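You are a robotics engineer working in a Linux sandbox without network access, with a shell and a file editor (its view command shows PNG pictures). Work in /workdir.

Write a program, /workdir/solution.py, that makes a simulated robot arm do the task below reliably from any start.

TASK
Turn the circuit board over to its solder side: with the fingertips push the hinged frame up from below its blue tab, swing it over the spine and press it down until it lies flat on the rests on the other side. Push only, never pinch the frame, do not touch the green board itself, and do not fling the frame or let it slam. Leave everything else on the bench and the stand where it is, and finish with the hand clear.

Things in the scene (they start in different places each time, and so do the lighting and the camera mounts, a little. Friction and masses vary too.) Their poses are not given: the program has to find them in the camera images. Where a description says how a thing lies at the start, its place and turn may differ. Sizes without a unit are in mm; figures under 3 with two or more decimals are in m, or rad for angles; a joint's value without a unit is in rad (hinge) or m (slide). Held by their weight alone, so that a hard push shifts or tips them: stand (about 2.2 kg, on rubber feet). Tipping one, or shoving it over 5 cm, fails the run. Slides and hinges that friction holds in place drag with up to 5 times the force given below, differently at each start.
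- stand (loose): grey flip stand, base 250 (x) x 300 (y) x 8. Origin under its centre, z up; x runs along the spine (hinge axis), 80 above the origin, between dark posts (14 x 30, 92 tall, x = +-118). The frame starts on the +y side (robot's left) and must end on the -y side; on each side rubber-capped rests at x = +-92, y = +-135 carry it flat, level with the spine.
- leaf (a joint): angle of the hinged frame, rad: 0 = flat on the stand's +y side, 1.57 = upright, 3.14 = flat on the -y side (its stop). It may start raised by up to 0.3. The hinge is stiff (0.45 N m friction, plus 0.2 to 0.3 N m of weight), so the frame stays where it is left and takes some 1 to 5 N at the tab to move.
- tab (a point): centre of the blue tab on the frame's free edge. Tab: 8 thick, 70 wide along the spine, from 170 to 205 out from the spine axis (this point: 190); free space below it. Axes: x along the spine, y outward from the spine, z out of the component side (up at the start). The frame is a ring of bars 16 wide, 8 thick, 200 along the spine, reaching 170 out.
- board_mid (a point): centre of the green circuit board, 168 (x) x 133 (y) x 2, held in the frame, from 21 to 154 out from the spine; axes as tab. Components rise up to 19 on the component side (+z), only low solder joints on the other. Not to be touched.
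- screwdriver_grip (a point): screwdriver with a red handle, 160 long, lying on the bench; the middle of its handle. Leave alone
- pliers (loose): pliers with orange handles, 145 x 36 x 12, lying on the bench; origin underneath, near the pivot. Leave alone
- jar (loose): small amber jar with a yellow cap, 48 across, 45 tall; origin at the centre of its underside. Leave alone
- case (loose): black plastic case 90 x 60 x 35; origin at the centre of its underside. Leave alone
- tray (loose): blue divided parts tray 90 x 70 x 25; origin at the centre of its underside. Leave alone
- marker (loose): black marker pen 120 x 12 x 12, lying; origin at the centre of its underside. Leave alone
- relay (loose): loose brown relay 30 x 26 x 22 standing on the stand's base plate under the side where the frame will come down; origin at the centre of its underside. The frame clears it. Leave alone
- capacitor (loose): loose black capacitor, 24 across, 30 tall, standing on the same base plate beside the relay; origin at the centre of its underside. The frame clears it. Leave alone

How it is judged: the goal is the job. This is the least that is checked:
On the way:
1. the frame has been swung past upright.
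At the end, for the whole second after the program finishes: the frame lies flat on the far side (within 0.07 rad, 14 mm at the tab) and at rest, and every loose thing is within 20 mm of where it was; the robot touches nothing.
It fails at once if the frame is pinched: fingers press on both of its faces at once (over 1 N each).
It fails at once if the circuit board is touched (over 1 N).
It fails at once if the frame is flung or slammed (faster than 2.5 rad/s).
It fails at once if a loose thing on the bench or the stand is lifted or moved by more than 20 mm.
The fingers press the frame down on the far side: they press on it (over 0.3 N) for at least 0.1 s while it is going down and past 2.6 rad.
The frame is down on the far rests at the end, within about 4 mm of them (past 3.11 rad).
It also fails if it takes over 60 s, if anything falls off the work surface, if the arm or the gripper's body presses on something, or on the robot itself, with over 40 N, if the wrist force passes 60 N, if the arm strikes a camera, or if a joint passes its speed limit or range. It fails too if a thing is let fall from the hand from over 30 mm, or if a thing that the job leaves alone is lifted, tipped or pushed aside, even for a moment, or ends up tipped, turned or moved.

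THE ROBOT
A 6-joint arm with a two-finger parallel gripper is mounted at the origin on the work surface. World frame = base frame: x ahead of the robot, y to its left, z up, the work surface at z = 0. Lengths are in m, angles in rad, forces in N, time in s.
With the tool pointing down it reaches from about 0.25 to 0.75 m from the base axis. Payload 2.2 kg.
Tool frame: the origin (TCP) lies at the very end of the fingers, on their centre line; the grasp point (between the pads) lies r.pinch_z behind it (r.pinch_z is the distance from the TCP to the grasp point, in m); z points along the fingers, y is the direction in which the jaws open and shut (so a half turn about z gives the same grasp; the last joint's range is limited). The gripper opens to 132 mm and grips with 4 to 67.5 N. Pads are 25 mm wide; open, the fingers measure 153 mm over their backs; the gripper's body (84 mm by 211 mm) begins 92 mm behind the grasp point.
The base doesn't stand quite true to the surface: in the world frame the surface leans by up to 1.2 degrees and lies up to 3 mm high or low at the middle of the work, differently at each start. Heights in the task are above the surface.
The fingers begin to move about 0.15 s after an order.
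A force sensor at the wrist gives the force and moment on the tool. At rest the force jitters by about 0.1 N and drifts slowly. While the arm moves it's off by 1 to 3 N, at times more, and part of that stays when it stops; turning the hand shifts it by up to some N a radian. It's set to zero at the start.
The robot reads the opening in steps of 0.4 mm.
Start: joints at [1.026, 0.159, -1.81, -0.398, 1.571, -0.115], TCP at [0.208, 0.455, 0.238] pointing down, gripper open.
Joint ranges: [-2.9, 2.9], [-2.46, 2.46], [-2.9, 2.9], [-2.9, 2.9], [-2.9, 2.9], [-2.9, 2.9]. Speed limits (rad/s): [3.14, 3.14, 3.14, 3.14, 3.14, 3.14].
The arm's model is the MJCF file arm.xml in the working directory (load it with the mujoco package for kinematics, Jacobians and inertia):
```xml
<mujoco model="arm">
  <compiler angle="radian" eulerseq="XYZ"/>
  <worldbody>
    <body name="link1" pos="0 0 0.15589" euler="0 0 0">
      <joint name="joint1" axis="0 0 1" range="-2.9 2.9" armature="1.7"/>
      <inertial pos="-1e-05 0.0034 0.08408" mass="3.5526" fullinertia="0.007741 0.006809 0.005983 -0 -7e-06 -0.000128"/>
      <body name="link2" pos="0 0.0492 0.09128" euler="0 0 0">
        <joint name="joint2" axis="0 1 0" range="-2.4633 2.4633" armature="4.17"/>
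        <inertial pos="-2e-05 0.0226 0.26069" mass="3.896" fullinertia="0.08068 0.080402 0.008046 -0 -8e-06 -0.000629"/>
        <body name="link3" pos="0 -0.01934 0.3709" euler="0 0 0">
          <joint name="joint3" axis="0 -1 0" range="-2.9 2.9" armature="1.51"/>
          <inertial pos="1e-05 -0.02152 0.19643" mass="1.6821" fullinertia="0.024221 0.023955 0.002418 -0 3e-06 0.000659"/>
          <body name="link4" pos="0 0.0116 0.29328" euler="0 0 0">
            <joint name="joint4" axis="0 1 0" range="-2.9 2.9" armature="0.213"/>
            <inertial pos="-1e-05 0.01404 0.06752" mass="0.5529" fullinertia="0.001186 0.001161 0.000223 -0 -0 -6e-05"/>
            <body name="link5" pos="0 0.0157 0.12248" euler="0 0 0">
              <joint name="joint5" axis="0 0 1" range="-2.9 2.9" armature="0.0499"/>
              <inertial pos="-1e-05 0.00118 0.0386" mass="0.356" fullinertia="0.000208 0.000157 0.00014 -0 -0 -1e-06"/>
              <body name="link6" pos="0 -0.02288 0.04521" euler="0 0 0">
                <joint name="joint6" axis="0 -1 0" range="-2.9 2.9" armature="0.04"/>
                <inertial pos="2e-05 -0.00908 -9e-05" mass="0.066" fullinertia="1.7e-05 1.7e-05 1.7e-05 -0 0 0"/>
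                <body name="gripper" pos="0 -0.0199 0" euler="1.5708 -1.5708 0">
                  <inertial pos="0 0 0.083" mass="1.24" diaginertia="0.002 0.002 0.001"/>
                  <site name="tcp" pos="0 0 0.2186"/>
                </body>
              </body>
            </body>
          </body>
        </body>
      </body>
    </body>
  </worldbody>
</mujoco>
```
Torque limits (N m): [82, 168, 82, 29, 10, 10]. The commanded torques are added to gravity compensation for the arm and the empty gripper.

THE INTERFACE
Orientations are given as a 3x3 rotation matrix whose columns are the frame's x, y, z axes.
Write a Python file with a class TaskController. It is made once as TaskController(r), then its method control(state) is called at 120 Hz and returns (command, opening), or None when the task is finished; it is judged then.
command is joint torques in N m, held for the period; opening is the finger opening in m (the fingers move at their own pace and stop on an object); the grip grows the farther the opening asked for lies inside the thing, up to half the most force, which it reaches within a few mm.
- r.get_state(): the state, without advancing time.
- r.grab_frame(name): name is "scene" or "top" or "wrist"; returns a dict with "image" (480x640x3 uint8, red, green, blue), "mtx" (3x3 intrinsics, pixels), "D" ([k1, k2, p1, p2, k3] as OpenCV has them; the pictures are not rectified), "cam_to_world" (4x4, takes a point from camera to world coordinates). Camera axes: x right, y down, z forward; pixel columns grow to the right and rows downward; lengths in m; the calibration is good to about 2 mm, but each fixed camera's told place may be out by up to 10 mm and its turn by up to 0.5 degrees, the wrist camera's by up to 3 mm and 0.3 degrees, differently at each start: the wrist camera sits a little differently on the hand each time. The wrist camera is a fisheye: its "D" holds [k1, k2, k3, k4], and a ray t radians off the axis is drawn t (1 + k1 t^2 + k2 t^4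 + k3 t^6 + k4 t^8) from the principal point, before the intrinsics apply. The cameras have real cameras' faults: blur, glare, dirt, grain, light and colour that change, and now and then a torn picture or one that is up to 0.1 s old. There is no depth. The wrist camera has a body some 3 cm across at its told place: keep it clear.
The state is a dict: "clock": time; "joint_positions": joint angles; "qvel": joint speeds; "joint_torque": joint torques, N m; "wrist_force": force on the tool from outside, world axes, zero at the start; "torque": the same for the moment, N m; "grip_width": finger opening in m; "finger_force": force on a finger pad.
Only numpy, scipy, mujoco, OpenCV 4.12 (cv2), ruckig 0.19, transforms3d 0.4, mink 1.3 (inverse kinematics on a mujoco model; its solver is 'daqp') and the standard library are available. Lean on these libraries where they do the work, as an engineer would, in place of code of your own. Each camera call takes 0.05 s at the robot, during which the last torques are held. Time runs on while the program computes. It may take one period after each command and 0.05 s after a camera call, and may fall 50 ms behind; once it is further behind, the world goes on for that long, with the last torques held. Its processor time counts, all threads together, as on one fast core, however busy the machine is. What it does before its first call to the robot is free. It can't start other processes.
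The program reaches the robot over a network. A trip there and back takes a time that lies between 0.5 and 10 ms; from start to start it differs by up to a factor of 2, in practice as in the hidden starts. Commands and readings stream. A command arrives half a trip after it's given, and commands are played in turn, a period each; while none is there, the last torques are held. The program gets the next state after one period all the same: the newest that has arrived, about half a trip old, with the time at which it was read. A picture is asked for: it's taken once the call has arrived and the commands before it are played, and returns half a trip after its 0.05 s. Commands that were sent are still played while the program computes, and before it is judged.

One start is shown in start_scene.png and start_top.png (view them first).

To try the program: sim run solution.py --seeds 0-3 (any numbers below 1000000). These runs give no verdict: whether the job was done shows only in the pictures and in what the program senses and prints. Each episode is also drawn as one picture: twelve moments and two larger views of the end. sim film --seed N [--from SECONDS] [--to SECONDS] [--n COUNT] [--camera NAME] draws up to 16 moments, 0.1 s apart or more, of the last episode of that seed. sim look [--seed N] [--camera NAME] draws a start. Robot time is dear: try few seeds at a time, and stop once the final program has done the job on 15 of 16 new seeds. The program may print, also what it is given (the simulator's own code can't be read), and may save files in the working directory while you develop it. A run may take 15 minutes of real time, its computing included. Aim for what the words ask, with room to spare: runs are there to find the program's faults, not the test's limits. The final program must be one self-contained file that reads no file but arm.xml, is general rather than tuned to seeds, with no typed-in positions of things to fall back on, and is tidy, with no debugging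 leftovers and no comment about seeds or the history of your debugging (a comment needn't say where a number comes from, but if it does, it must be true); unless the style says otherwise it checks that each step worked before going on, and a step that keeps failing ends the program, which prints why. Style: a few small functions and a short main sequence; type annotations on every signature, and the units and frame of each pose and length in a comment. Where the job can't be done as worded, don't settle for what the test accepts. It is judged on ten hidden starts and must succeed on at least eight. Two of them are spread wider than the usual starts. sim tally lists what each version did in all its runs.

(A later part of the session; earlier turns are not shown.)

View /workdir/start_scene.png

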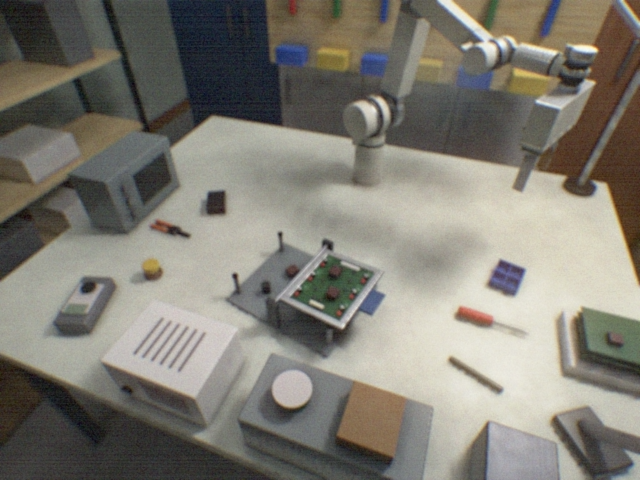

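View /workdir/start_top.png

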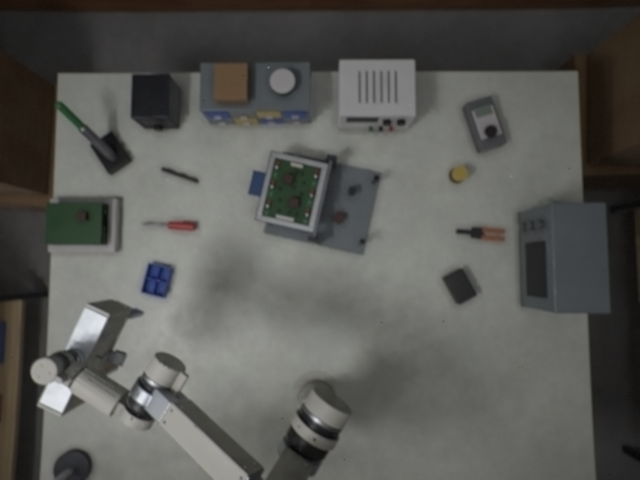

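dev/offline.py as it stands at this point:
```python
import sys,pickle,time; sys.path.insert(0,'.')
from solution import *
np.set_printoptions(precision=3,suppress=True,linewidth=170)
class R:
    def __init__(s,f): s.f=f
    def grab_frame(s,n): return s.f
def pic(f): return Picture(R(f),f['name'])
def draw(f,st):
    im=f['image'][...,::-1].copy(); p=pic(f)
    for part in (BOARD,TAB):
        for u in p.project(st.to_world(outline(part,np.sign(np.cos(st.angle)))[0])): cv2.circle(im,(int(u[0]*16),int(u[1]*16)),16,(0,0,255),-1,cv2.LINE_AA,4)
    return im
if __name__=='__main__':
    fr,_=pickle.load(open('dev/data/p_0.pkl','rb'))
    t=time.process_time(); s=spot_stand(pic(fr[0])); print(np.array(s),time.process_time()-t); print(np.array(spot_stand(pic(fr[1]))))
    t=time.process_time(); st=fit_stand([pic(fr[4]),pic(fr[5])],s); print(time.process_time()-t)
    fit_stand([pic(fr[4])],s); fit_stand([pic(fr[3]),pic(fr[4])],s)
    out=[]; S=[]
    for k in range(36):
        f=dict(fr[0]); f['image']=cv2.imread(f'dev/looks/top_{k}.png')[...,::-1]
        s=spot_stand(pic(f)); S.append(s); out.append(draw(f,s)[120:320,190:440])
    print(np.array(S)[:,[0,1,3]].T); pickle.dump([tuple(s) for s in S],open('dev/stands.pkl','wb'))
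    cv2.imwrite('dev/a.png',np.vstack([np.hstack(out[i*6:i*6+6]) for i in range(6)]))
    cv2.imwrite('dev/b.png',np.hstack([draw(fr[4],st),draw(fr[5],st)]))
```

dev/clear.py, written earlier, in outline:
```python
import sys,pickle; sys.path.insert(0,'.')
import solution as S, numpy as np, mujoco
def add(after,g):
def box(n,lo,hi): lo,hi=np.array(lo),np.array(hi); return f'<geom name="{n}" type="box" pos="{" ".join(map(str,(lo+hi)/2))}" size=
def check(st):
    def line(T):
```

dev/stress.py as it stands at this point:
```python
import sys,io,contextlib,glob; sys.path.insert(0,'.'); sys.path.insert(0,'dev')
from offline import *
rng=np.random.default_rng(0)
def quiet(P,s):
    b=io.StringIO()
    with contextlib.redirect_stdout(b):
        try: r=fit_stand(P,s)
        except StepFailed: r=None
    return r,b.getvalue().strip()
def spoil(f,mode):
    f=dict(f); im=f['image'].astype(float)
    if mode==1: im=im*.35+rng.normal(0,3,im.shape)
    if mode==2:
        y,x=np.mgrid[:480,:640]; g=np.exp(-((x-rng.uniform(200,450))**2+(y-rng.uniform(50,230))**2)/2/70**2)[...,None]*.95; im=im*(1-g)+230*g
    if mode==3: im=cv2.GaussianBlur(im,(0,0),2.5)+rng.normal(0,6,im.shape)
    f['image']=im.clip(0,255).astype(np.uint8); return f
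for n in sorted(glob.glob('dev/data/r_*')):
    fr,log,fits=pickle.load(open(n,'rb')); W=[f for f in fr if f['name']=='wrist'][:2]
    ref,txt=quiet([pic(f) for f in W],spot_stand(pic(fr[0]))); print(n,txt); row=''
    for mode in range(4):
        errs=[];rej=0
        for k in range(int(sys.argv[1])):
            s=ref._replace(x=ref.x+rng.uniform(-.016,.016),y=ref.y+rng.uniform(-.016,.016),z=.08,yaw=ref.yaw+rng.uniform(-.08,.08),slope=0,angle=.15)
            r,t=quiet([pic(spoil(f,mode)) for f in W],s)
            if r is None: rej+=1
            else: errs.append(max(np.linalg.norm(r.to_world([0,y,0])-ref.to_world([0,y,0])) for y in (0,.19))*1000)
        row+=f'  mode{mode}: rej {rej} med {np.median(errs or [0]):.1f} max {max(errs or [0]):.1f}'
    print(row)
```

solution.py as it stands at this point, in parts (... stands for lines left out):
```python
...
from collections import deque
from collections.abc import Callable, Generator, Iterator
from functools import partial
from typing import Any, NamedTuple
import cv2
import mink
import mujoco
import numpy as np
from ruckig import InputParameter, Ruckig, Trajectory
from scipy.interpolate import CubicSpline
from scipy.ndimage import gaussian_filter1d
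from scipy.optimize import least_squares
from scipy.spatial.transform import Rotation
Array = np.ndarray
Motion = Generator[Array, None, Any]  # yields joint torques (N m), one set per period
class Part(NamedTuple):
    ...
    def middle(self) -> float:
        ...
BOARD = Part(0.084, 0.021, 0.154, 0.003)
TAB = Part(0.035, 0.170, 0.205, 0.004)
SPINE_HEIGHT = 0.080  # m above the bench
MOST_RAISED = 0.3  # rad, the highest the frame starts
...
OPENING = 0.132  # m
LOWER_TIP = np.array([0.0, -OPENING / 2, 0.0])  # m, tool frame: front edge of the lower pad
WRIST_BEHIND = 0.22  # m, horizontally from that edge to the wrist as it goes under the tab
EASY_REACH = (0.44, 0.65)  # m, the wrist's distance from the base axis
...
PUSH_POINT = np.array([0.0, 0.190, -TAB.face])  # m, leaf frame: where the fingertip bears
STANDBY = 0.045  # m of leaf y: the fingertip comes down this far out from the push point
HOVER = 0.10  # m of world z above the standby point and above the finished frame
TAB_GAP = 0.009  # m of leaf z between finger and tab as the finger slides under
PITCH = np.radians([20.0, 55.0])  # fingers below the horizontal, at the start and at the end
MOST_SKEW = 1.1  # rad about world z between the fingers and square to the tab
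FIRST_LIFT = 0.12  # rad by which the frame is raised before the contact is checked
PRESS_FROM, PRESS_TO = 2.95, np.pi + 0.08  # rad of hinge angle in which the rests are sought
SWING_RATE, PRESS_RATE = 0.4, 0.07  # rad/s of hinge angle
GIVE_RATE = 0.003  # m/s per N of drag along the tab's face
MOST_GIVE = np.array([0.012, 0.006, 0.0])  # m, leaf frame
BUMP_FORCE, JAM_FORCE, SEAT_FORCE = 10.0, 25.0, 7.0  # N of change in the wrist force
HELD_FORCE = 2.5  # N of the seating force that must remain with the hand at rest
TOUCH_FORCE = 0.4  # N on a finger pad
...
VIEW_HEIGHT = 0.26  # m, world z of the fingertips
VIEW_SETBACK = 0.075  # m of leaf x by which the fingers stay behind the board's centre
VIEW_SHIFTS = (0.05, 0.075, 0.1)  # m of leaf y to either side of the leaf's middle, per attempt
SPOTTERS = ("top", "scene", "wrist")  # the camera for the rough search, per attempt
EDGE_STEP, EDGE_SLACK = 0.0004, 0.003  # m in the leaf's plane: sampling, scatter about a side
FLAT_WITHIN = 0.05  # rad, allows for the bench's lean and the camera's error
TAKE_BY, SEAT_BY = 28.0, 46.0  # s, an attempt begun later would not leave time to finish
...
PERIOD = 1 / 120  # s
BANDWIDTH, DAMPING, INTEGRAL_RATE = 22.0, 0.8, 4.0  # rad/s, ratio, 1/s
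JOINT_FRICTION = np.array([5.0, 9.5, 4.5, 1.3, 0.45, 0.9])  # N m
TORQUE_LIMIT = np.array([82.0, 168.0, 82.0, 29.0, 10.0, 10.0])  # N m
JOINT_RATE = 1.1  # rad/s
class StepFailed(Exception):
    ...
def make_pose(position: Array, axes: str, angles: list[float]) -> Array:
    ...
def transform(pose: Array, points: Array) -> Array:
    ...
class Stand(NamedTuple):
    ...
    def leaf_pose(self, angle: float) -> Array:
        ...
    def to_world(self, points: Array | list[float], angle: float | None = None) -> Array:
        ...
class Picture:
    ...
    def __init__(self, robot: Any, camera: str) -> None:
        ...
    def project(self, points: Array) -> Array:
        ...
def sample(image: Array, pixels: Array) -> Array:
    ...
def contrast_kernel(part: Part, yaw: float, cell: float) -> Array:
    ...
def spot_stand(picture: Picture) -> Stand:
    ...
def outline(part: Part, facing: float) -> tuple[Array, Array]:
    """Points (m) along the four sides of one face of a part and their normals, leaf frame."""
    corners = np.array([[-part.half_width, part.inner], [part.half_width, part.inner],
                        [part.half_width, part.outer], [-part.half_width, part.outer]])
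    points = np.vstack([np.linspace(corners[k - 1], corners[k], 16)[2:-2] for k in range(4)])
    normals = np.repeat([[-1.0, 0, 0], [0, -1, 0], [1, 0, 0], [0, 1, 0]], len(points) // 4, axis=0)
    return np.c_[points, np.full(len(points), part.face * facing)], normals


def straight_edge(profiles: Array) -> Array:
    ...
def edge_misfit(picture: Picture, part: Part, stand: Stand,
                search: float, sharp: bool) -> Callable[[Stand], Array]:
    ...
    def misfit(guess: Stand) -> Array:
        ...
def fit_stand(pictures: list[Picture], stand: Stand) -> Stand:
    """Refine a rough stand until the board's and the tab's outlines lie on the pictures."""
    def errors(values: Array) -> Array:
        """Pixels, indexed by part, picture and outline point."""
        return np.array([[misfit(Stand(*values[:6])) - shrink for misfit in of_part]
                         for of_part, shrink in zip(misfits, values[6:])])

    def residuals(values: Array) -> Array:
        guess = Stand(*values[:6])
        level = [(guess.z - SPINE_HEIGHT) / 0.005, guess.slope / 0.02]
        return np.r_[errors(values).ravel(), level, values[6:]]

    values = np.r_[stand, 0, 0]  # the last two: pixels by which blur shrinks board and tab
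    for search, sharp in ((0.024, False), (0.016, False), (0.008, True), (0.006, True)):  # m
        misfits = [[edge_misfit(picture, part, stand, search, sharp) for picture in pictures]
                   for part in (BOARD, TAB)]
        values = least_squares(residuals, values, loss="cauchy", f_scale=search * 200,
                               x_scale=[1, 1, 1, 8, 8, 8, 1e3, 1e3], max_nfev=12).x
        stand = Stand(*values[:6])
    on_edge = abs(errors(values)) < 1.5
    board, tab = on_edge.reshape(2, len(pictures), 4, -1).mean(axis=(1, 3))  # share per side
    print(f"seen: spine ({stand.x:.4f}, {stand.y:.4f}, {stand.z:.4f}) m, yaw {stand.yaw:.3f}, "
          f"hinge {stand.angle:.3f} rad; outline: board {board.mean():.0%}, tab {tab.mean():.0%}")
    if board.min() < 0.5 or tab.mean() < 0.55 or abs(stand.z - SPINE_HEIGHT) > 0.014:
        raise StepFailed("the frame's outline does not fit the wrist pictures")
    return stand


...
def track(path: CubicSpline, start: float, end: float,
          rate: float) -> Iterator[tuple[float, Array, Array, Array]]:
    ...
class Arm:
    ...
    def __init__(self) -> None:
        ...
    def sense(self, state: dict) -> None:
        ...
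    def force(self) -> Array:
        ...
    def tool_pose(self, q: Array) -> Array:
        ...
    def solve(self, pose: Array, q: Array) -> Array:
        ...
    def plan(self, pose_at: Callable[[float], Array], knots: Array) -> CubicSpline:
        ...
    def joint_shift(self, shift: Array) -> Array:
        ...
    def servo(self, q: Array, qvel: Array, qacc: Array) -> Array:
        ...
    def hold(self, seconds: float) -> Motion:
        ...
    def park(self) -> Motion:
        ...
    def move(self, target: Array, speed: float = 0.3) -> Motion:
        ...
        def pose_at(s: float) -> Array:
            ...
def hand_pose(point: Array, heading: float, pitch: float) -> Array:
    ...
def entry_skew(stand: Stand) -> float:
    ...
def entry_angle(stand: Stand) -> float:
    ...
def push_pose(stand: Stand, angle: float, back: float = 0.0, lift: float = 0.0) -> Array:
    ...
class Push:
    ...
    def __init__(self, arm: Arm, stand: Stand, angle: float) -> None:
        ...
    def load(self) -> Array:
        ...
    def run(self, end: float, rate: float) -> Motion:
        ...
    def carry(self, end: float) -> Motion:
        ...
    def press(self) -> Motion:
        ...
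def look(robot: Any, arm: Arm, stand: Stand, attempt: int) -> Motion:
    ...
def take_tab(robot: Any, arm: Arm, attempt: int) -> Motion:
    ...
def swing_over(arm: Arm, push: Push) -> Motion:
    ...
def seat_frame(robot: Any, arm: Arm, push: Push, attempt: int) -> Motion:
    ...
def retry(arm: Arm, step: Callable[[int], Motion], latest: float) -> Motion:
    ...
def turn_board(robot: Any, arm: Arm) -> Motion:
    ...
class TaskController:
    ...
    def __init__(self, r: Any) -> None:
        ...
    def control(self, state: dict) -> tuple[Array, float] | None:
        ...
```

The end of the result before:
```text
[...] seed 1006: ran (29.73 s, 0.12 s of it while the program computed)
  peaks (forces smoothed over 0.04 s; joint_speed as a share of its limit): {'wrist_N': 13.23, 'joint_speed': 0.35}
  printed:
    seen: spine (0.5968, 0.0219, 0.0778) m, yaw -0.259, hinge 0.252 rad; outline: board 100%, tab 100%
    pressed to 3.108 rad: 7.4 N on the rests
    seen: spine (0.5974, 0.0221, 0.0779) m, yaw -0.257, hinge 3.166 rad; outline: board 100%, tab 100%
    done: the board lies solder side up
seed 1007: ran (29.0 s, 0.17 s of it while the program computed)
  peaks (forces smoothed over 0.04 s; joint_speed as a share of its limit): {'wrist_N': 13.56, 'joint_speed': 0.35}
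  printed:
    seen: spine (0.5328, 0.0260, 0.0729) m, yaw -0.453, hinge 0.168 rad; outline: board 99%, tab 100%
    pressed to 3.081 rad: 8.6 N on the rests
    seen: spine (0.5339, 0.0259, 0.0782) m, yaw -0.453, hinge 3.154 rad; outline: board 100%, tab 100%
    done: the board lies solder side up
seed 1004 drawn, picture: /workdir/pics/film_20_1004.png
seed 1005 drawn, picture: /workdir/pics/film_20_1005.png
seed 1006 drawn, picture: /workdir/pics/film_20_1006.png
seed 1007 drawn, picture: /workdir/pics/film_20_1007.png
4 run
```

```bash
cd /workdir; cat > dev/lookonly.py <<'E'

def turn_board(robot,arm):
    yield from arm.park()
    s=spot_stand(Picture(robot,'top')); print(s)
    for a in range(NLOOK):
        try: yield from look(robot,arm,s,a)
        except StepFailed as e: print(e)
E
(cat solution.py dev/lookonly.py dev/hook.py; echo NLOOK=3) > dev/try_look.py; sim run dev/try_look.py --seeds 1000; python - <<'E'
import sys; sys.path.insert(0,'.'); sys.path.insert(0,'dev')
from offline import *
fr,log,fits=pickle.load(open('dev/data/r_10.pkl','rb'))
st=Stand(0.5052,-0.0920,0.0619,-0.389,0,0.158)
P=[pic(f) for f in fr[1:3]]
g=lambda a:cv2.cvtColor(np.clip(a,0,255).astype(np.uint8),cv2.COLOR_GRAY2BGR)[:320]
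cv2.imwrite('dev/a.png',np.vstack([np.hstack([draw(f,st)[:320] for f in fr[1:3]]),np.hstack([g(p.colour[BOARD]*800) for p in P]),np.hstack([g(p.sharp[BOARD]*120+160) for p in P]),np.hstack([f['image'][:320,:,::-1] for f in fr[5:7]])]))
E
```

View /workdir/dev/a.png

```text
seed 1000: ran (11.27 s, 0.41 s of it while the program computed)
  peaks (forces smoothed over 0.04 s; joint_speed as a share of its limit): {'wrist_N': 1.02, 'joint_speed': 0.22}
  printed:
    Stand(x=np.float64(0.504073237459004), y=np.float64(-0.09022310431876698), z=0.08, yaw=np.float64(-0.3490658503988659), slope=0.0, angle=0.15)
    seen: spine (0.5052, -0.0920, 0.0619) m, yaw -0.389, hinge 0.158 rad; outline: board 62%, tab 94%
    the frame's outline does not fit the wrist pictures
    seen: spine (0.5065, -0.0923, 0.0607) m, yaw -0.377, hinge 0.160 rad; outline: board 60%, tab 94%
    the frame's outline does not fit the wrist pictures
    seen: spine (0.5046, -0.0940, 0.0754) m, yaw -0.365, hinge 0.078 rad; outline: board 60%, tab 86%
    the frame's outline does not fit the wrist pictures
    dev/data/r_10.pkl
seed 1000 drawn, picture: /workdir/pics/film_21_1000.png
1 run
```

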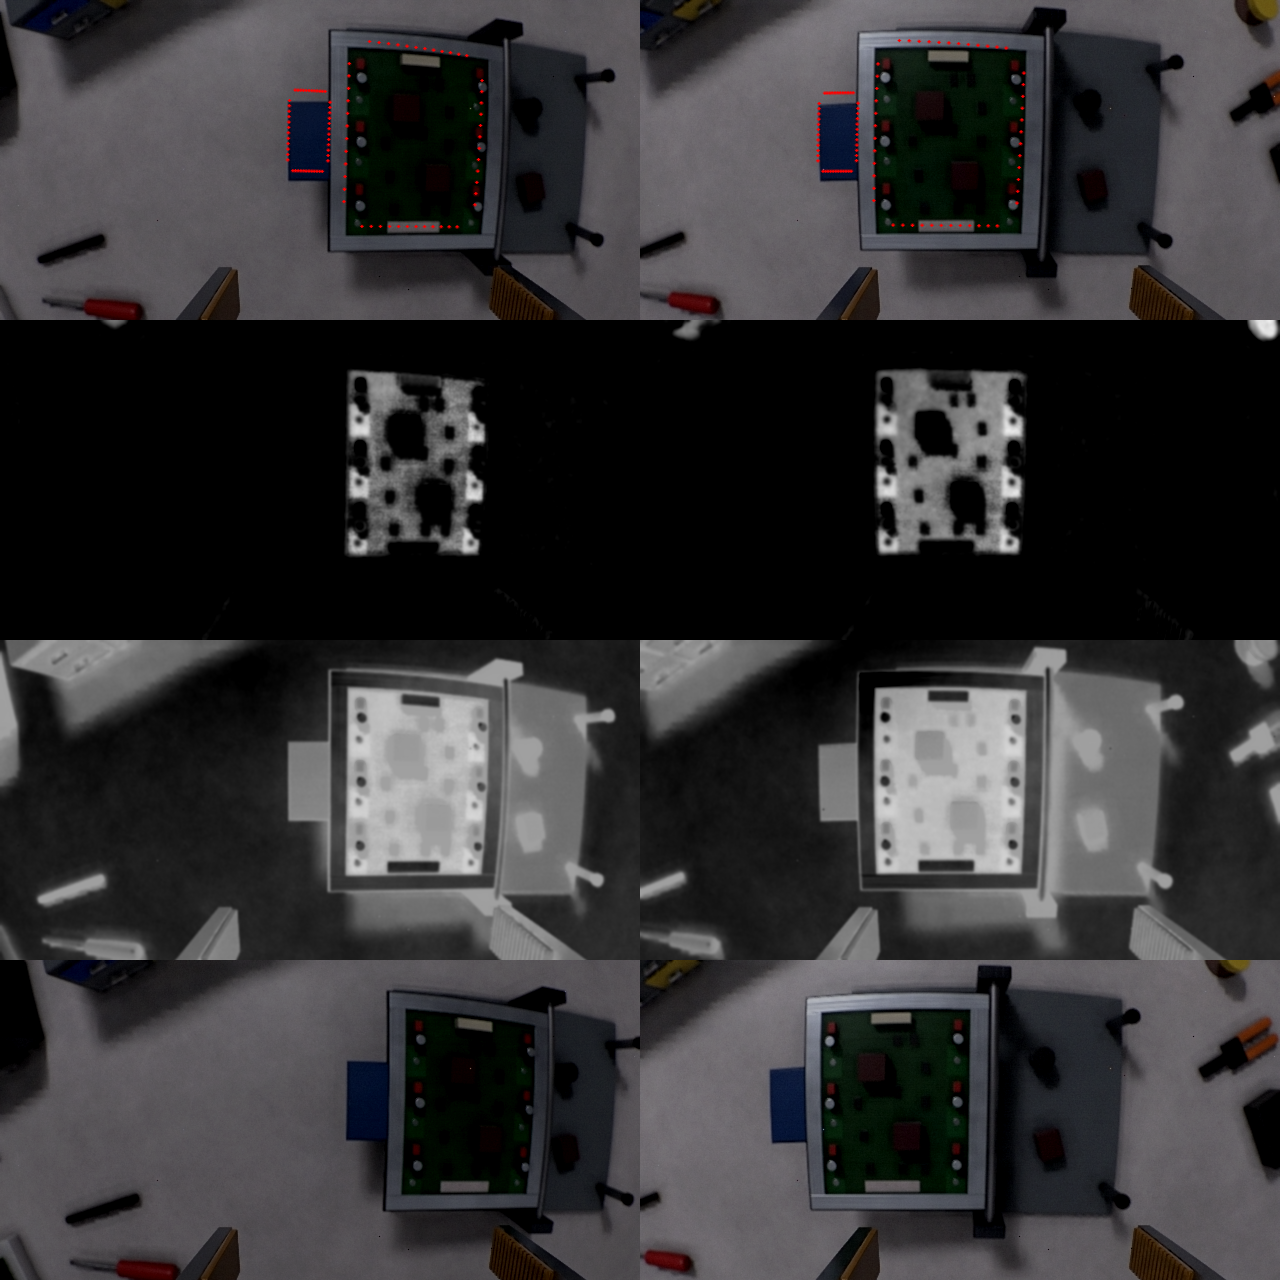

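```bash
cd /workdir; cp solution.py dev/v1.py; python - <<'E'
s=open('solution.py').read()
def rep(a,b):
    global s
    assert a in s,a
    s=s.replace(a,b)
rep('corners[k], 16)[2:-2]','corners[k], 22)[1:-1]')
rep('''    values = np.r_[stand, 0, 0]  # the last two: pixels by which blur shrinks board and tab
''','''    values = np.r_[stand, 0, 0]  # the last two: pixels by which blur shrinks board and tab
    nominal = np.array([0, 0, SPINE_HEIGHT, 0, 0, 0, 0, 0])
    leeway = np.array([np.inf, np.inf, 0.012, np.inf, 0.035, np.inf, 1.5, 1.5])
''')
rep('''        values = least_squares(residuals, values, loss="cauchy", f_scale=search * 200,
                               x_scale=[1, 1, 1, 8, 8, 8, 1e3, 1e3], max_nfev=12).x''','''        values = least_squares(residuals, values, bounds=(nominal - leeway, nominal + leeway),
                               loss="cauchy", f_scale=search * 200, max_nfev=12,
                               x_scale=[1, 1, 1, 8, 8, 8, 1e3, 1e3]).x''')
rep(' or abs(stand.z - SPINE_HEIGHT) > 0.014','')
open('solution.py','w').write(s)
E
cat > dev/stress2.py <<'E'
import sys,io,contextlib,glob; sys.path.insert(0,'.'); sys.path.insert(0,'dev')
import cv2; cv2.setNumThreads(1)
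exec(open('dev/stress.py').read().split('for n in sorted')[0])
from multiprocessing import Pool
def job(a):
    n,i=a; fr,log,fits=pickle.load(open(n,'rb')); W=[f for f in fr if f['name']=='wrist'][i:i+2]
    ref,txt=quiet([pic(f) for f in W],spot_stand(pic(fr[0]))); row=f'{n[9:]} {i} {txt[6:]}\n'
    if ref is None: return row+' REF FAILED'
    for mode in range(4):
        errs=[];rej=0
        for k in range(int(sys.argv[1])):
            s=ref._replace(x=ref.x+rng.uniform(-.018,.018),y=ref.y+rng.uniform(-.018,.018),z=.08,yaw=ref.yaw+rng.uniform(-.08,.08),slope=0,angle=.15)
            r,t=quiet([pic(spoil(f,mode)) for f in W],s)
            if r is None: rej+=1
            else: errs.append(max(np.linalg.norm(r.to_world([0,y,0])-ref.to_world([0,y,0])) for y in (0,.19))*1000)
        row+=f'  mode{mode}: rej {rej} med {np.median(errs or [0]):.1f} max {max(errs or [0]):.1f}'
    return row
J=[(n,0) for n in sorted(glob.glob('dev/data/r_*'))]+[('dev/data/r_10.pkl',2),('dev/data/r_10.pkl',4)]
with Pool(4) as p: print('\n'.join(p.map(job,J,1)))
E
OMP_NUM_THREADS=1 OPENBLAS_NUM_THREADS=1 python dev/stress2.py 20
```

```text
r_1.pkl 0 spine (0.5531, 0.0389, 0.0783) m, yaw 0.141, hinge 0.161 rad; outline: board 100%, tab 100%
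  mode0: rej 0 med 0.1 max 0.2  mode1: rej 0 med 0.6 max 1.1  mode2: rej 0 med 0.3 max 0.8  mode3: rej 0 med 0.7 max 2.7
r_10.pkl 0 spine (0.5013, -0.0928, 0.0793) m, yaw -0.360, hinge 0.057 rad; outline: board 100%, tab 100%
  mode0: rej 0 med 0.1 max 0.2  mode1: rej 0 med 0.8 max 1.6  mode2: rej 0 med 0.3 max 0.9  mode3: rej 0 med 1.2 max 2.1
r_2.pkl 0 spine (0.5220, -0.0766, 0.0738) m, yaw -0.019, hinge 0.087 rad; outline: board 100%, tab 99%
  mode0: rej 0 med 0.2 max 0.5  mode1: rej 1 med 0.8 max 2.6  mode2: rej 0 med 0.6 max 1.3  mode3: rej 1 med 1.5 max 2.3
r_3.pkl 0 spine (0.5686, 0.1376, 0.0833) m, yaw 0.062, hinge 0.090 rad; outline: board 100%, tab 100%
  mode0: rej 0 med 0.1 max 0.3  mode1: rej 0 med 0.3 max 0.7  mode2: rej 1 med 1.1 max 2.4  mode3: rej 0 med 0.8 max 1.4
r_4.pkl 0 spine (0.4506, -0.0866, 0.0825) m, yaw -0.007, hinge 0.257 rad; outline: board 99%, tab 92%
  mode0: rej 0 med 0.1 max 0.1  mode1: rej 0 med 0.3 max 0.8  mode2: rej 0 med 0.8 max 2.4  mode3: rej 0 med 1.0 max 4.4
r_5.pkl 0 spine (0.5576, -0.0775, 0.0771) m, yaw -0.654, hinge 0.135 rad; outline: board 100%, tab 100%
  mode0: rej 0 med 0.1 max 0.1  mode1: rej 1 med 0.3 max 0.7  mode2: rej 0 med 0.2 max 1.0  mode3: rej 0 med 0.8 max 1.5
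r_6.pkl 0 spine (0.5220, -0.0767, 0.0739) m, yaw -0.019, hinge 0.089 rad; outline: board 100%, tab 100%
  mode0: rej 0 med 0.1 max 0.2  mode1: rej 0 med 0.3 max 0.9  mode2: rej 0 med 0.5 max 1.3  mode3: rej 0 med 1.1 max 3.1
r_7.pkl 0 spine (0.5826, 0.1845, 0.0762) m, yaw 0.068, hinge 0.080 rad; outline: board 100%, tab 100%
  mode0: rej 0 med 0.1 max 0.3  mode1: rej 0 med 0.4 max 0.6  mode2: rej 0 med 0.4 max 1.0  mode3: rej 0 med 0.9 max 1.9
r_8.pkl 0 spine (0.4532, 0.1319, 0.0769) m, yaw 0.272, hinge 0.173 rad; outline: board 100%, tab 99%
  mode0: rej 0 med 0.0 max 0.1  mode1: rej 0 med 0.4 max 0.9  mode2: rej 1 med 0.3 max 1.0  mode3: rej 0 med 1.2 max 2.1
r_9.pkl 0 spine (0.5482, 0.1406, 0.0797) m, yaw -0.477, hinge 0.261 rad; outline: board 98%, tab 94%
  mode0: rej 0 med 0.0 max 0.1  mode1: rej 0 med 0.5 max 1.0  mode2: rej 5 med 0.8 max 2.0  mode3: rej 0 med 1.2 max 1.9
r_10.pkl 2 spine (0.5013, -0.0927, 0.0802) m, yaw -0.360, hinge 0.055 rad; outline: board 100%, tab 96%
  mode0: rej 0 med 0.1 max 0.2  mode1: rej 0 med 0.6 max 1.1  mode2: rej 0 med 0.3 max 0.6  mode3: rej 0 med 1.3 max 2.8
r_10.pkl 4 spine (0.5013, -0.0927, 0.0806) m, yaw -0.360, hinge 0.054 rad; outline: board 100%, tab 99%
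  mode0: rej 0 med 0.1 max 0.2  mode1: rej 0 med 0.6 max 1.1  mode2: rej 0 med 0.2 max 0.4  mode3: rej 3 med 0.8 max 1.5
```

```bash
cd /workdir; sim run solution.py --seeds 1000 | grep -v drawn; sim run solution.py --seeds 2000-2003; sim run solution.py --seeds 2004-2007
```

```text
seed 1000: ran (29.16 s, 0.23 s of it while the program computed)
  peaks (forces smoothed over 0.04 s; joint_speed as a share of its limit): {'wrist_N': 12.95, 'joint_speed': 0.35}
  printed:
    seen: spine (0.5013, -0.0928, 0.0793) m, yaw -0.360, hinge 0.057 rad; outline: board 100%, tab 100%
    pressed to 3.102 rad: 7.5 N on the rests
    seen: spine (0.5019, -0.0923, 0.0779) m, yaw -0.360, hinge 3.130 rad; outline: board 100%, tab 100%
    done: the board lies solder side up
1 run
seed 2000: ran (29.21 s, 0.17 s of it while the program computed)
  peaks (forces smoothed over 0.04 s; joint_speed as a share of its limit): {'wrist_N': 13.37, 'joint_speed': 0.33}
  printed:
    seen: spine (0.5694, 0.0273, 0.0797) m, yaw 0.214, hinge 0.153 rad; outline: board 100%, tab 99%
    pressed to 3.089 rad: 4.9 N on the rests
    seen: spine (0.5700, 0.0279, 0.0797) m, yaw 0.214, hinge 3.127 rad; outline: board 100%, tab 100%
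    done: the board lies solder side up
seed 2001: ran (30.02 s, 0.17 s of it while the program computed)
  peaks (forces smoothed over 0.04 s; joint_speed as a share of its limit): {'wrist_N': 17.64, 'joint_speed': 0.36}
  printed:
    seen: spine (0.5737, 0.0154, 0.0752) m, yaw 0.659, hinge 0.116 rad; outline: board 100%, tab 97%
    pressed to 3.113 rad: 11.9 N on the rests
    seen: spine (0.5744, 0.0161, 0.0734) m, yaw 0.663, hinge 3.127 rad; outline: board 100%, tab 100%
    done: the board lies solder side up
seed 2002: ran (29.12 s, 0.17 s of it while the program computed)
  peaks (forces smoothed over 0.04 s; joint_speed as a share of its limit): {'wrist_N': 15.64, 'joint_speed': 0.34}
  printed:
    seen: spine (0.5236, 0.1394, 0.0775) m, yaw -0.294, hinge 0.017 rad; outline: board 100%, tab 100%
    pressed to 3.095 rad: 10.4 N on the rests
    seen: spine (0.5254, 0.1405, 0.0783) m, yaw -0.298, hinge 3.143 rad; outline: board 100%, tab 98%
    done: the board lies solder side up
seed 2003: ran (28.68 s, 0.17 s of it while the program computed)
  peaks (forces smoothed over 0.04 s; joint_speed as a share of its limit): {'wrist_N': 12.79, 'joint_speed': 0.33}
  printed:
    seen: spine (0.4771, 0.0324, 0.0712) m, yaw 0.302, hinge 0.030 rad; outline: board 100%, tab 97%
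    pressed to 3.077 rad: 9.7 N on the rests
    seen: spine (0.4774, 0.0332, 0.0738) m, yaw 0.304, hinge 3.147 rad; outline: board 100%, tab 95%
    done: the board lies solder side up
seed 2000 drawn, picture: /workdir/pics/film_26_2000.png
seed 2001 drawn, picture: /workdir/pics/film_26_2001.png
seed 2002 drawn, picture: /workdir/pics/film_26_2002.png
seed 2003 drawn, picture: /workdir/pics/film_26_2003.png
4 run
seed 2004: ran (29.43 s, 0.13 s of it while the program computed)
  peaks (forces smoothed over 0.04 s; joint_speed as a share of its limit): {'wrist_N': 13.39, 'joint_speed': 0.34}
  printed:
    seen: spine (0.5198, -0.0327, 0.0762) m, yaw 0.379, hinge 0.219 rad; outline: board 99%, tab 88%
    pressed to 3.105 rad: 10.3 N on the rests
    seen: spine (0.5196, -0.0322, 0.0776) m, yaw 0.382, hinge 3.159 rad; outline: board 100%, tab 98%
    done: the board lies solder side up
seed 2005: ran (29.32 s, 0.09 s of it while the program computed)
  peaks (forces smoothed over 0.04 s; joint_speed as a share of its limit): {'wrist_N': 13.76, 'joint_speed': 0.33}
  printed:
    seen: spine (0.5290, 0.0198, 0.0775) m, yaw 0.327, hinge 0.156 rad; outline: board 99%, tab 98%
    pressed to 3.112 rad: 10.9 N on the rests
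    seen: spine (0.5291, 0.0204, 0.0792) m, yaw 0.328, hinge 3.159 rad; outline: board 100%, tab 100%
    done: the board lies solder side up
seed 2006: ran (29.17 s, 0.1 s of it while the program computed)
  peaks (forces smoothed over 0.04 s; joint_speed as a share of its limit): {'wrist_N': 13.18, 'joint_speed': 0.34}
  printed:
    seen: spine (0.5334, 0.1092, 0.0753) m, yaw 0.261, hinge 0.016 rad; outline: board 100%, tab 100%
    pressed to 3.095 rad: 6.9 N on the rests
    seen: spine (0.5334, 0.1097, 0.0754) m, yaw 0.264, hinge 3.141 rad; outline: board 100%, tab 99%
    done: the board lies solder side up
seed 2007: ran (29.24 s, 0.11 s of it while the program computed)
  peaks (forces smoothed over 0.04 s; joint_speed as a share of its limit): {'wrist_N': 13.02, 'joint_speed': 0.35}
  printed:
    seen: spine (0.4548, -0.0512, 0.0755) m, yaw -0.264, hinge 0.079 rad; outline: board 100%, tab 100%
    pressed to 3.107 rad: 7.4 N on the rests
    seen: spine (0.4554, -0.0509, 0.0769) m, yaw -0.263, hinge 3.167 rad; outline: board 100%, tab 98%
    done: the board lies solder side up
seed 2004 drawn, picture: /workdir/pics/film_30_2004.png
seed 2005 drawn, picture: /workdir/pics/film_30_2005.png
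seed 2006 drawn, picture: /workdir/pics/film_30_2006.png
seed 2007 drawn, picture: /workdir/pics/film_30_2007.png
4 run
```

View /workdir/pics/film_26_2001.png

View /workdir/pics/film_26_2002.png

```bash
cd /workdir; python - <<'E'
import sys; sys.path.insert(0,'.'); sys.path.insert(0,'dev')
from clear import *
for s in [(.5737,.0154,.659),(.5236,.1394,-.294)]+[(a,b,c) for a in (.43,.6) for b in (-.17,0,.17) for c in (.7,-.7)]:
    st=S.Stand(s[0],s[1],.077,s[2],0,0.)
    try: o,Q=check(st); print(s,'skew %.2f'%S.entry_skew(st),{k:round(v*1000) for k,v in o.items() if v<.03 and not(k[0]=='flo' and k[1] in('tab','frame','board','rests'))})
    except S.StepFailed as e: print(s,e)
E
```

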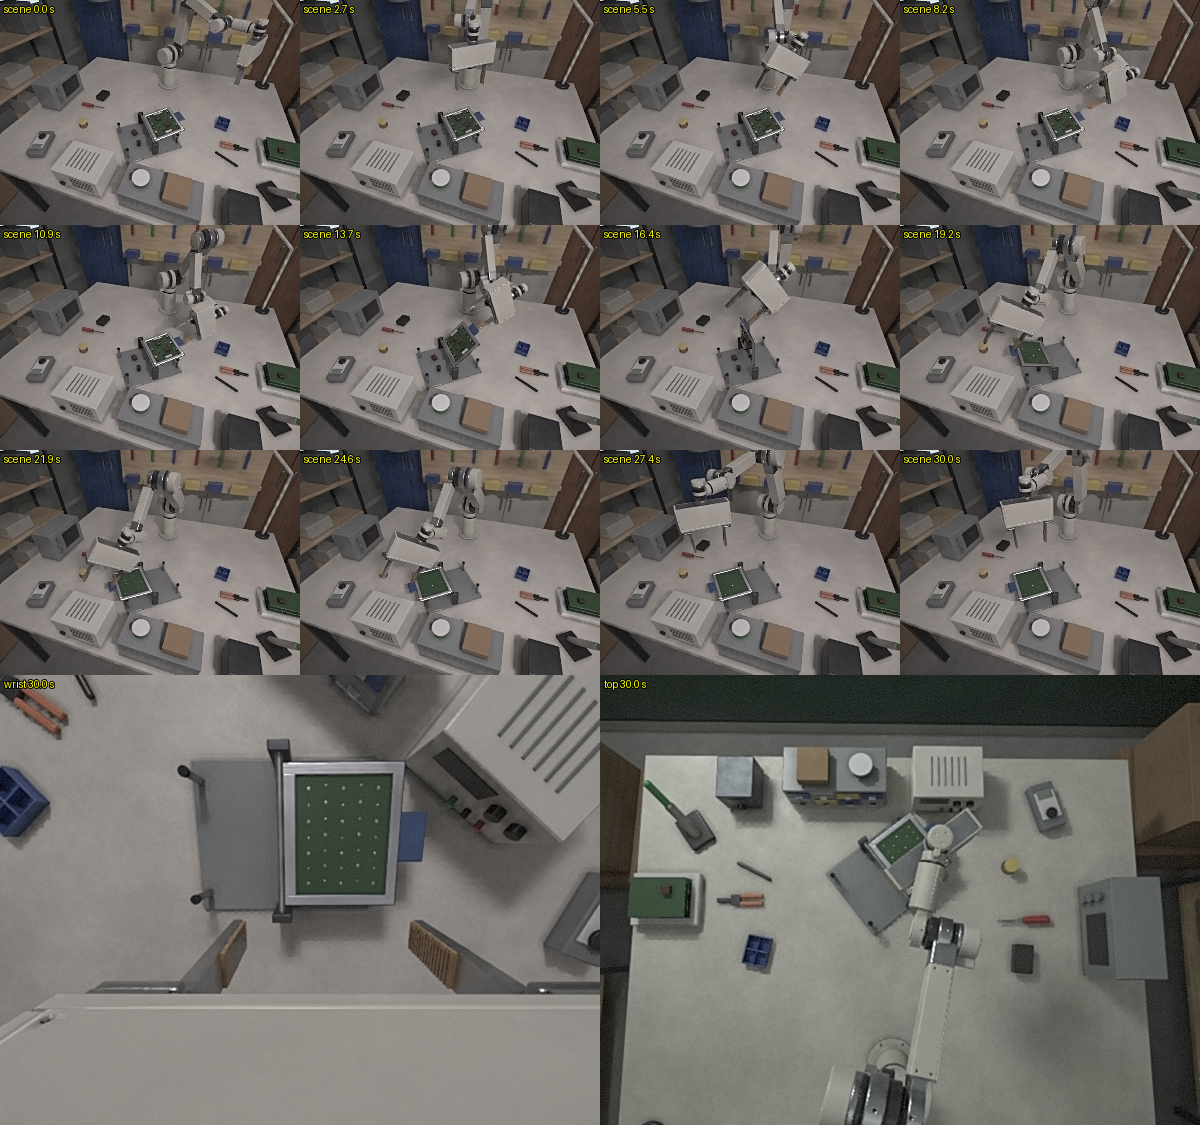

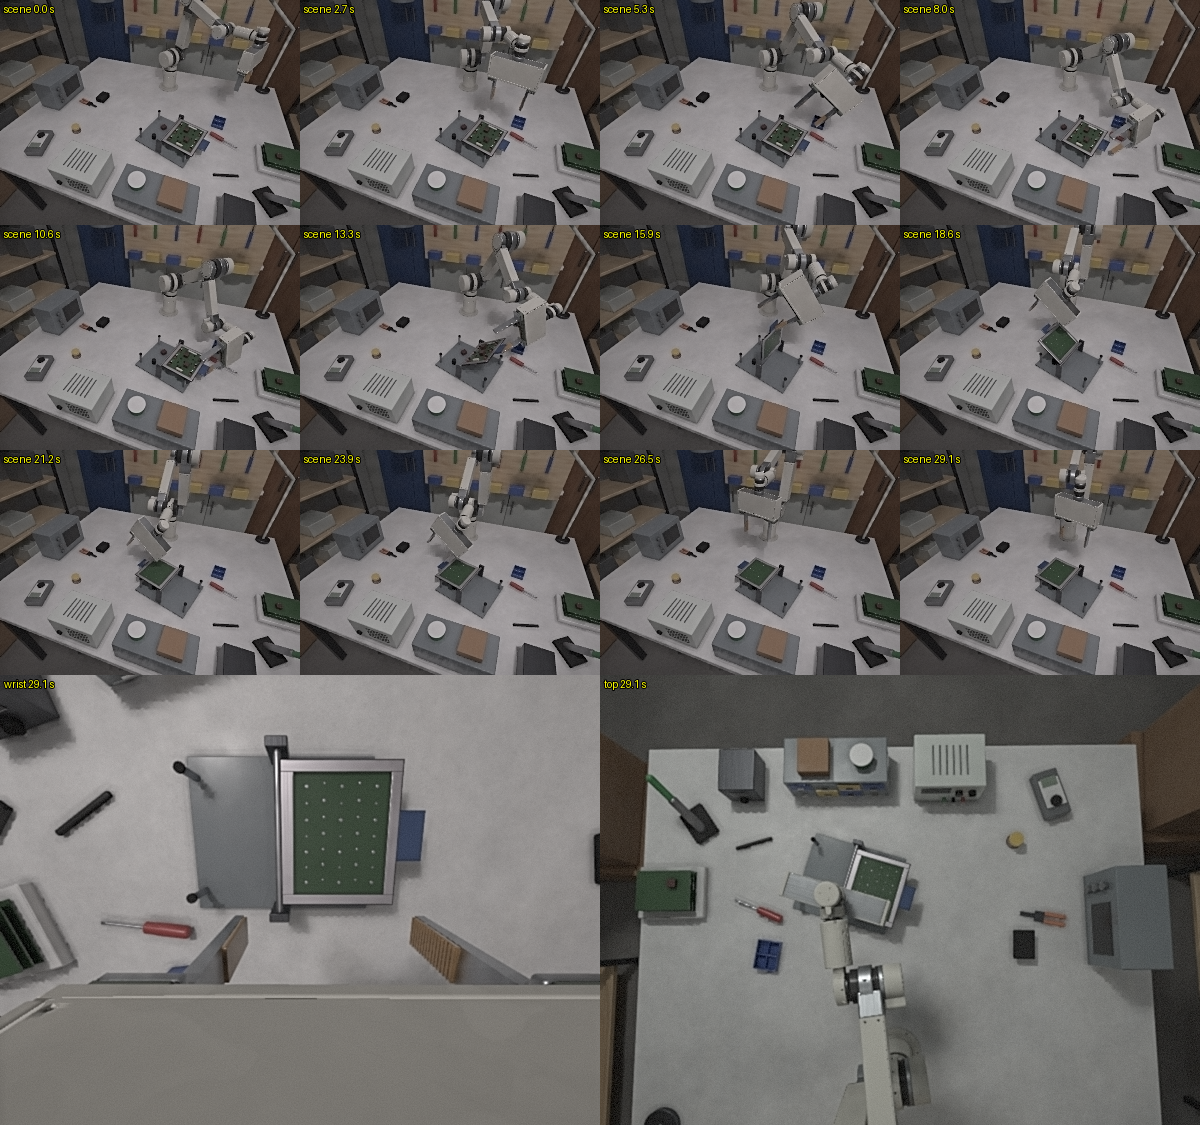

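```text
(0.5737, 0.0154, 0.659) skew 0.00 {('fup', 'psu'): 19}
(0.5236, 0.1394, -0.294) skew 1.10 {('body', 'frame'): 26}
(0.43, -0.17, 0.7) skew -1.10 {('body', 'frame'): 26}
(0.43, -0.17, -0.7) skew 0.58 {}
(0.43, 0, 0.7) skew -0.38 {}
(0.43, 0, -0.7) skew 1.00 {}
(0.43, 0.17, 0.7) skew 0.00 {}
(0.43, 0.17, -0.7) skew 1.10 {('body', 'frame'): 26}
(0.6, -0.17, 0.7) skew -0.40 {}
(0.6, -0.17, -0.7) skew 1.10 {('body', 'frame'): 26, ('cam', 'cab'): 27}
(0.6, 0, 0.7) skew 0.00 {('fup', 'psu'): 17}
(0.6, 0, -0.7) skew 1.10 {('body', 'frame'): 26, ('fup', 'cab'): 23}
(0.6, 0.17, 0.7) skew 0.00 {('fup', 'psu'): 17}
(0.6, 0.17, -0.7) the arm cannot reach [0.686 0.3   0.231]
```

```bash
cd /workdir; sim run solution.py --seeds 2008-2011; sim run solution.py --seeds 2012-2015; sim tally
```

```text
seed 2008: ran (28.64 s, 0.15 s of it while the program computed)
  peaks (forces smoothed over 0.04 s; joint_speed as a share of its limit): {'wrist_N': 12.32, 'joint_speed': 0.35}
  printed:
    seen: spine (0.5391, -0.0909, 0.0740) m, yaw -0.313, hinge 0.017 rad; outline: board 100%, tab 100%
    pressed to 3.105 rad: 7.9 N on the rests
    seen: spine (0.5400, -0.0904, 0.0756) m, yaw -0.311, hinge 3.146 rad; outline: board 100%, tab 99%
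    done: the board lies solder side up
seed 2009: ran (29.61 s, 0.2 s of it while the program computed)
  peaks (forces smoothed over 0.04 s; joint_speed as a share of its limit): {'wrist_N': 12.76, 'joint_speed': 0.35}
  printed:
    seen: spine (0.4236, -0.0874, 0.0784) m, yaw -0.333, hinge 0.072 rad; outline: board 100%, tab 100%
    pressed to 3.111 rad: 7.5 N on the rests
    seen: spine (0.4242, -0.0871, 0.0778) m, yaw -0.332, hinge 3.149 rad; outline: board 100%, tab 99%
    done: the board lies solder side up
seed 2010: ran (28.7 s, 0.18 s of it while the program computed)
  peaks (forces smoothed over 0.04 s; joint_speed as a share of its limit): {'wrist_N': 14.81, 'joint_speed': 0.35}
  printed:
    seen: spine (0.6097, 0.1143, 0.0749) m, yaw 0.095, hinge 0.065 rad; outline: board 100%, tab 100%
    pressed to 3.093 rad: 2.8 N on the rests
    seen: spine (0.6095, 0.1148, 0.0756) m, yaw 0.096, hinge 3.154 rad; outline: board 100%, tab 91%
    done: the board lies solder side up
seed 2011: ran (28.56 s, 0.15 s of it while the program computed)
  peaks (forces smoothed over 0.04 s; joint_speed as a share of its limit): {'wrist_N': 15.97, 'joint_speed': 0.36}
  printed:
    seen: spine (0.6202, -0.0725, 0.0743) m, yaw -0.032, hinge 0.115 rad; outline: board 100%, tab 100%
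    pressed to 3.120 rad: 11.9 N on the rests
    seen: spine (0.6204, -0.0719, 0.0742) m, yaw -0.030, hinge 3.157 rad; outline: board 100%, tab 99%
    done: the board lies solder side up
seed 2008 drawn, picture: /workdir/pics/film_34_2008.png
seed 2009 drawn, picture: /workdir/pics/film_34_2009.png
seed 2010 drawn, picture: /workdir/pics/film_34_2010.png
seed 2011 drawn, picture: /workdir/pics/film_34_2011.png
4 run
seed 2012: ran (29.07 s, 0.25 s of it while the program computed)
  peaks (forces smoothed over 0.04 s; joint_speed as a share of its limit): {'wrist_N': 13.13, 'joint_speed': 0.35}
  printed:
    seen: spine (0.4714, -0.0308, 0.0776) m, yaw -0.235, hinge 0.100 rad; outline: board 100%, tab 100%
    pressed to 3.095 rad: 8.0 N on the rests
    seen: spine (0.4718, -0.0304, 0.0803) m, yaw -0.233, hinge 3.143 rad; outline: board 100%, tab 100%
    done: the board lies solder side up
seed 2013: ran (29.72 s, 0.19 s of it while the program computed)
  peaks (forces smoothed over 0.04 s; joint_speed as a share of its limit): {'wrist_N': 12.5, 'joint_speed': 0.34}
  printed:
    seen: spine (0.5205, -0.1509, 0.0785) m, yaw -0.211, hinge 0.133 rad; outline: board 100%, tab 100%
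    pressed to 3.092 rad: 8.1 N on the rests
    seen: spine (0.5204, -0.1504, 0.0796) m, yaw -0.210, hinge 3.132 rad; outline: board 100%, tab 82%
    done: the board lies solder side up
seed 2014: ran (28.65 s, 0.11 s of it while the program computed)
  peaks (forces smoothed over 0.04 s; joint_speed as a share of its limit): {'wrist_N': 14.67, 'joint_speed': 0.35}
  printed:
    seen: spine (0.5479, 0.1078, 0.0772) m, yaw -0.159, hinge 0.263 rad; outline: board 99%, tab 100%
    pressed to 3.107 rad: 8.9 N on the rests
    seen: spine (0.5482, 0.1081, 0.0754) m, yaw -0.160, hinge 3.158 rad; outline: board 100%, tab 100%
    done: the board lies solder side up
seed 2015: ran (29.92 s, 0.15 s of it while the program computed)
  peaks (forces smoothed over 0.04 s; joint_speed as a share of its limit): {'wrist_N': 16.23, 'joint_speed': 0.36}
  printed:
    seen: spine (0.5766, -0.1221, 0.0789) m, yaw 0.373, hinge 0.242 rad; outline: board 99%, tab 87%
    pressed to 3.113 rad: 11.9 N on the rests
    seen: spine (0.5776, -0.1224, 0.0781) m, yaw 0.373, hinge 3.134 rad; outline: board 100%, tab 96%
    done: the board lies solder side up
seed 2012 drawn, picture: /workdir/pics/film_38_2012.png
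seed 2013 drawn, picture: /workdir/pics/film_38_2013.png
seed 2014 drawn, picture: /workdir/pics/film_38_2014.png
seed 2015 drawn, picture: /workdir/pics/film_38_2015.png
4 run
version 1, dev/probe.py: 1 runs, on seeds 0; peak wrist force 2 N, highest fall 0 mm, largest shift of a thing to be left alone 0 mm
version 2, dev/try.py: 1 runs, on seeds 3; peak wrist force 12 N, highest fall 0 mm, largest shift of a thing to be left alone 1 mm
version 3, dev/try.py: 4 runs, on seeds 4-7; peak wrist force 21 N, highest fall 0 mm, largest shift of a thing to be left alone 2 mm
version 4, dev/try.py: 4 runs, on seeds 5,8,12,15; peak wrist force 15 N, highest fall 0 mm, largest shift of a thing to be left alone 0 mm
version 5, dev/try_fault.py: 1 runs, on seeds 14; peak wrist force 13 N, highest fall 0 mm, largest shift of a thing to be left alone 0 mm
version 6, dev/try_fault.py: 1 runs, on seeds 29; peak wrist force 10 N, highest fall 0 mm, largest shift of a thing to be left alone 0 mm
version 7, solution.py: 8 runs, on seeds 1000-1007; peak wrist force 21 N, highest fall 0 mm, largest shift of a thing to be left alone 0 mm
version 8, dev/try_look.py: 1 runs, on seeds 1000; peak wrist force 1 N, highest fall 0 mm, largest shift of a thing to be left alone 0 mm
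version 9, solution.py as it stands: 17 runs, on seeds 1000,2000-2015; peak wrist force 18 N, highest fall 0 mm, largest shift of a thing to be left alone 1 mm
```

```bash
cd /workdir; sim film --seed 2010 --from 21.2 --to 24.2 --n 6 --camera wrist; awk 'length>100' solution.py | wc -l; wc -l solution.py; grep -n -i "seed\|open(\|pickle" solution.py
```

View /workdir/pics/film_34_2010.png

```text
picture: /workdir/pics/part_2_2010.png
0
573 solution.py
```

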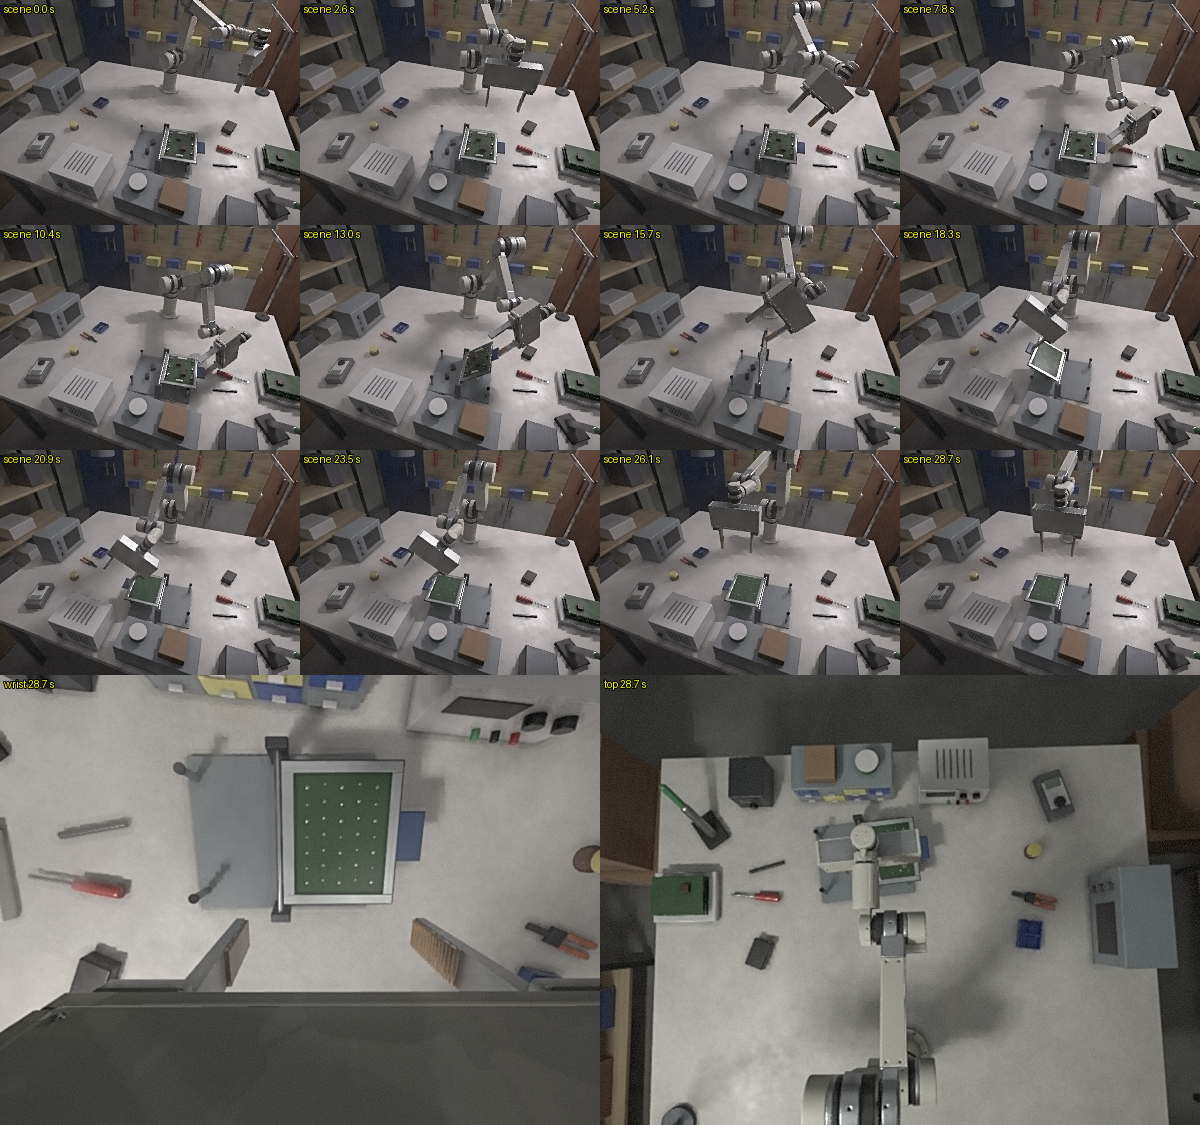

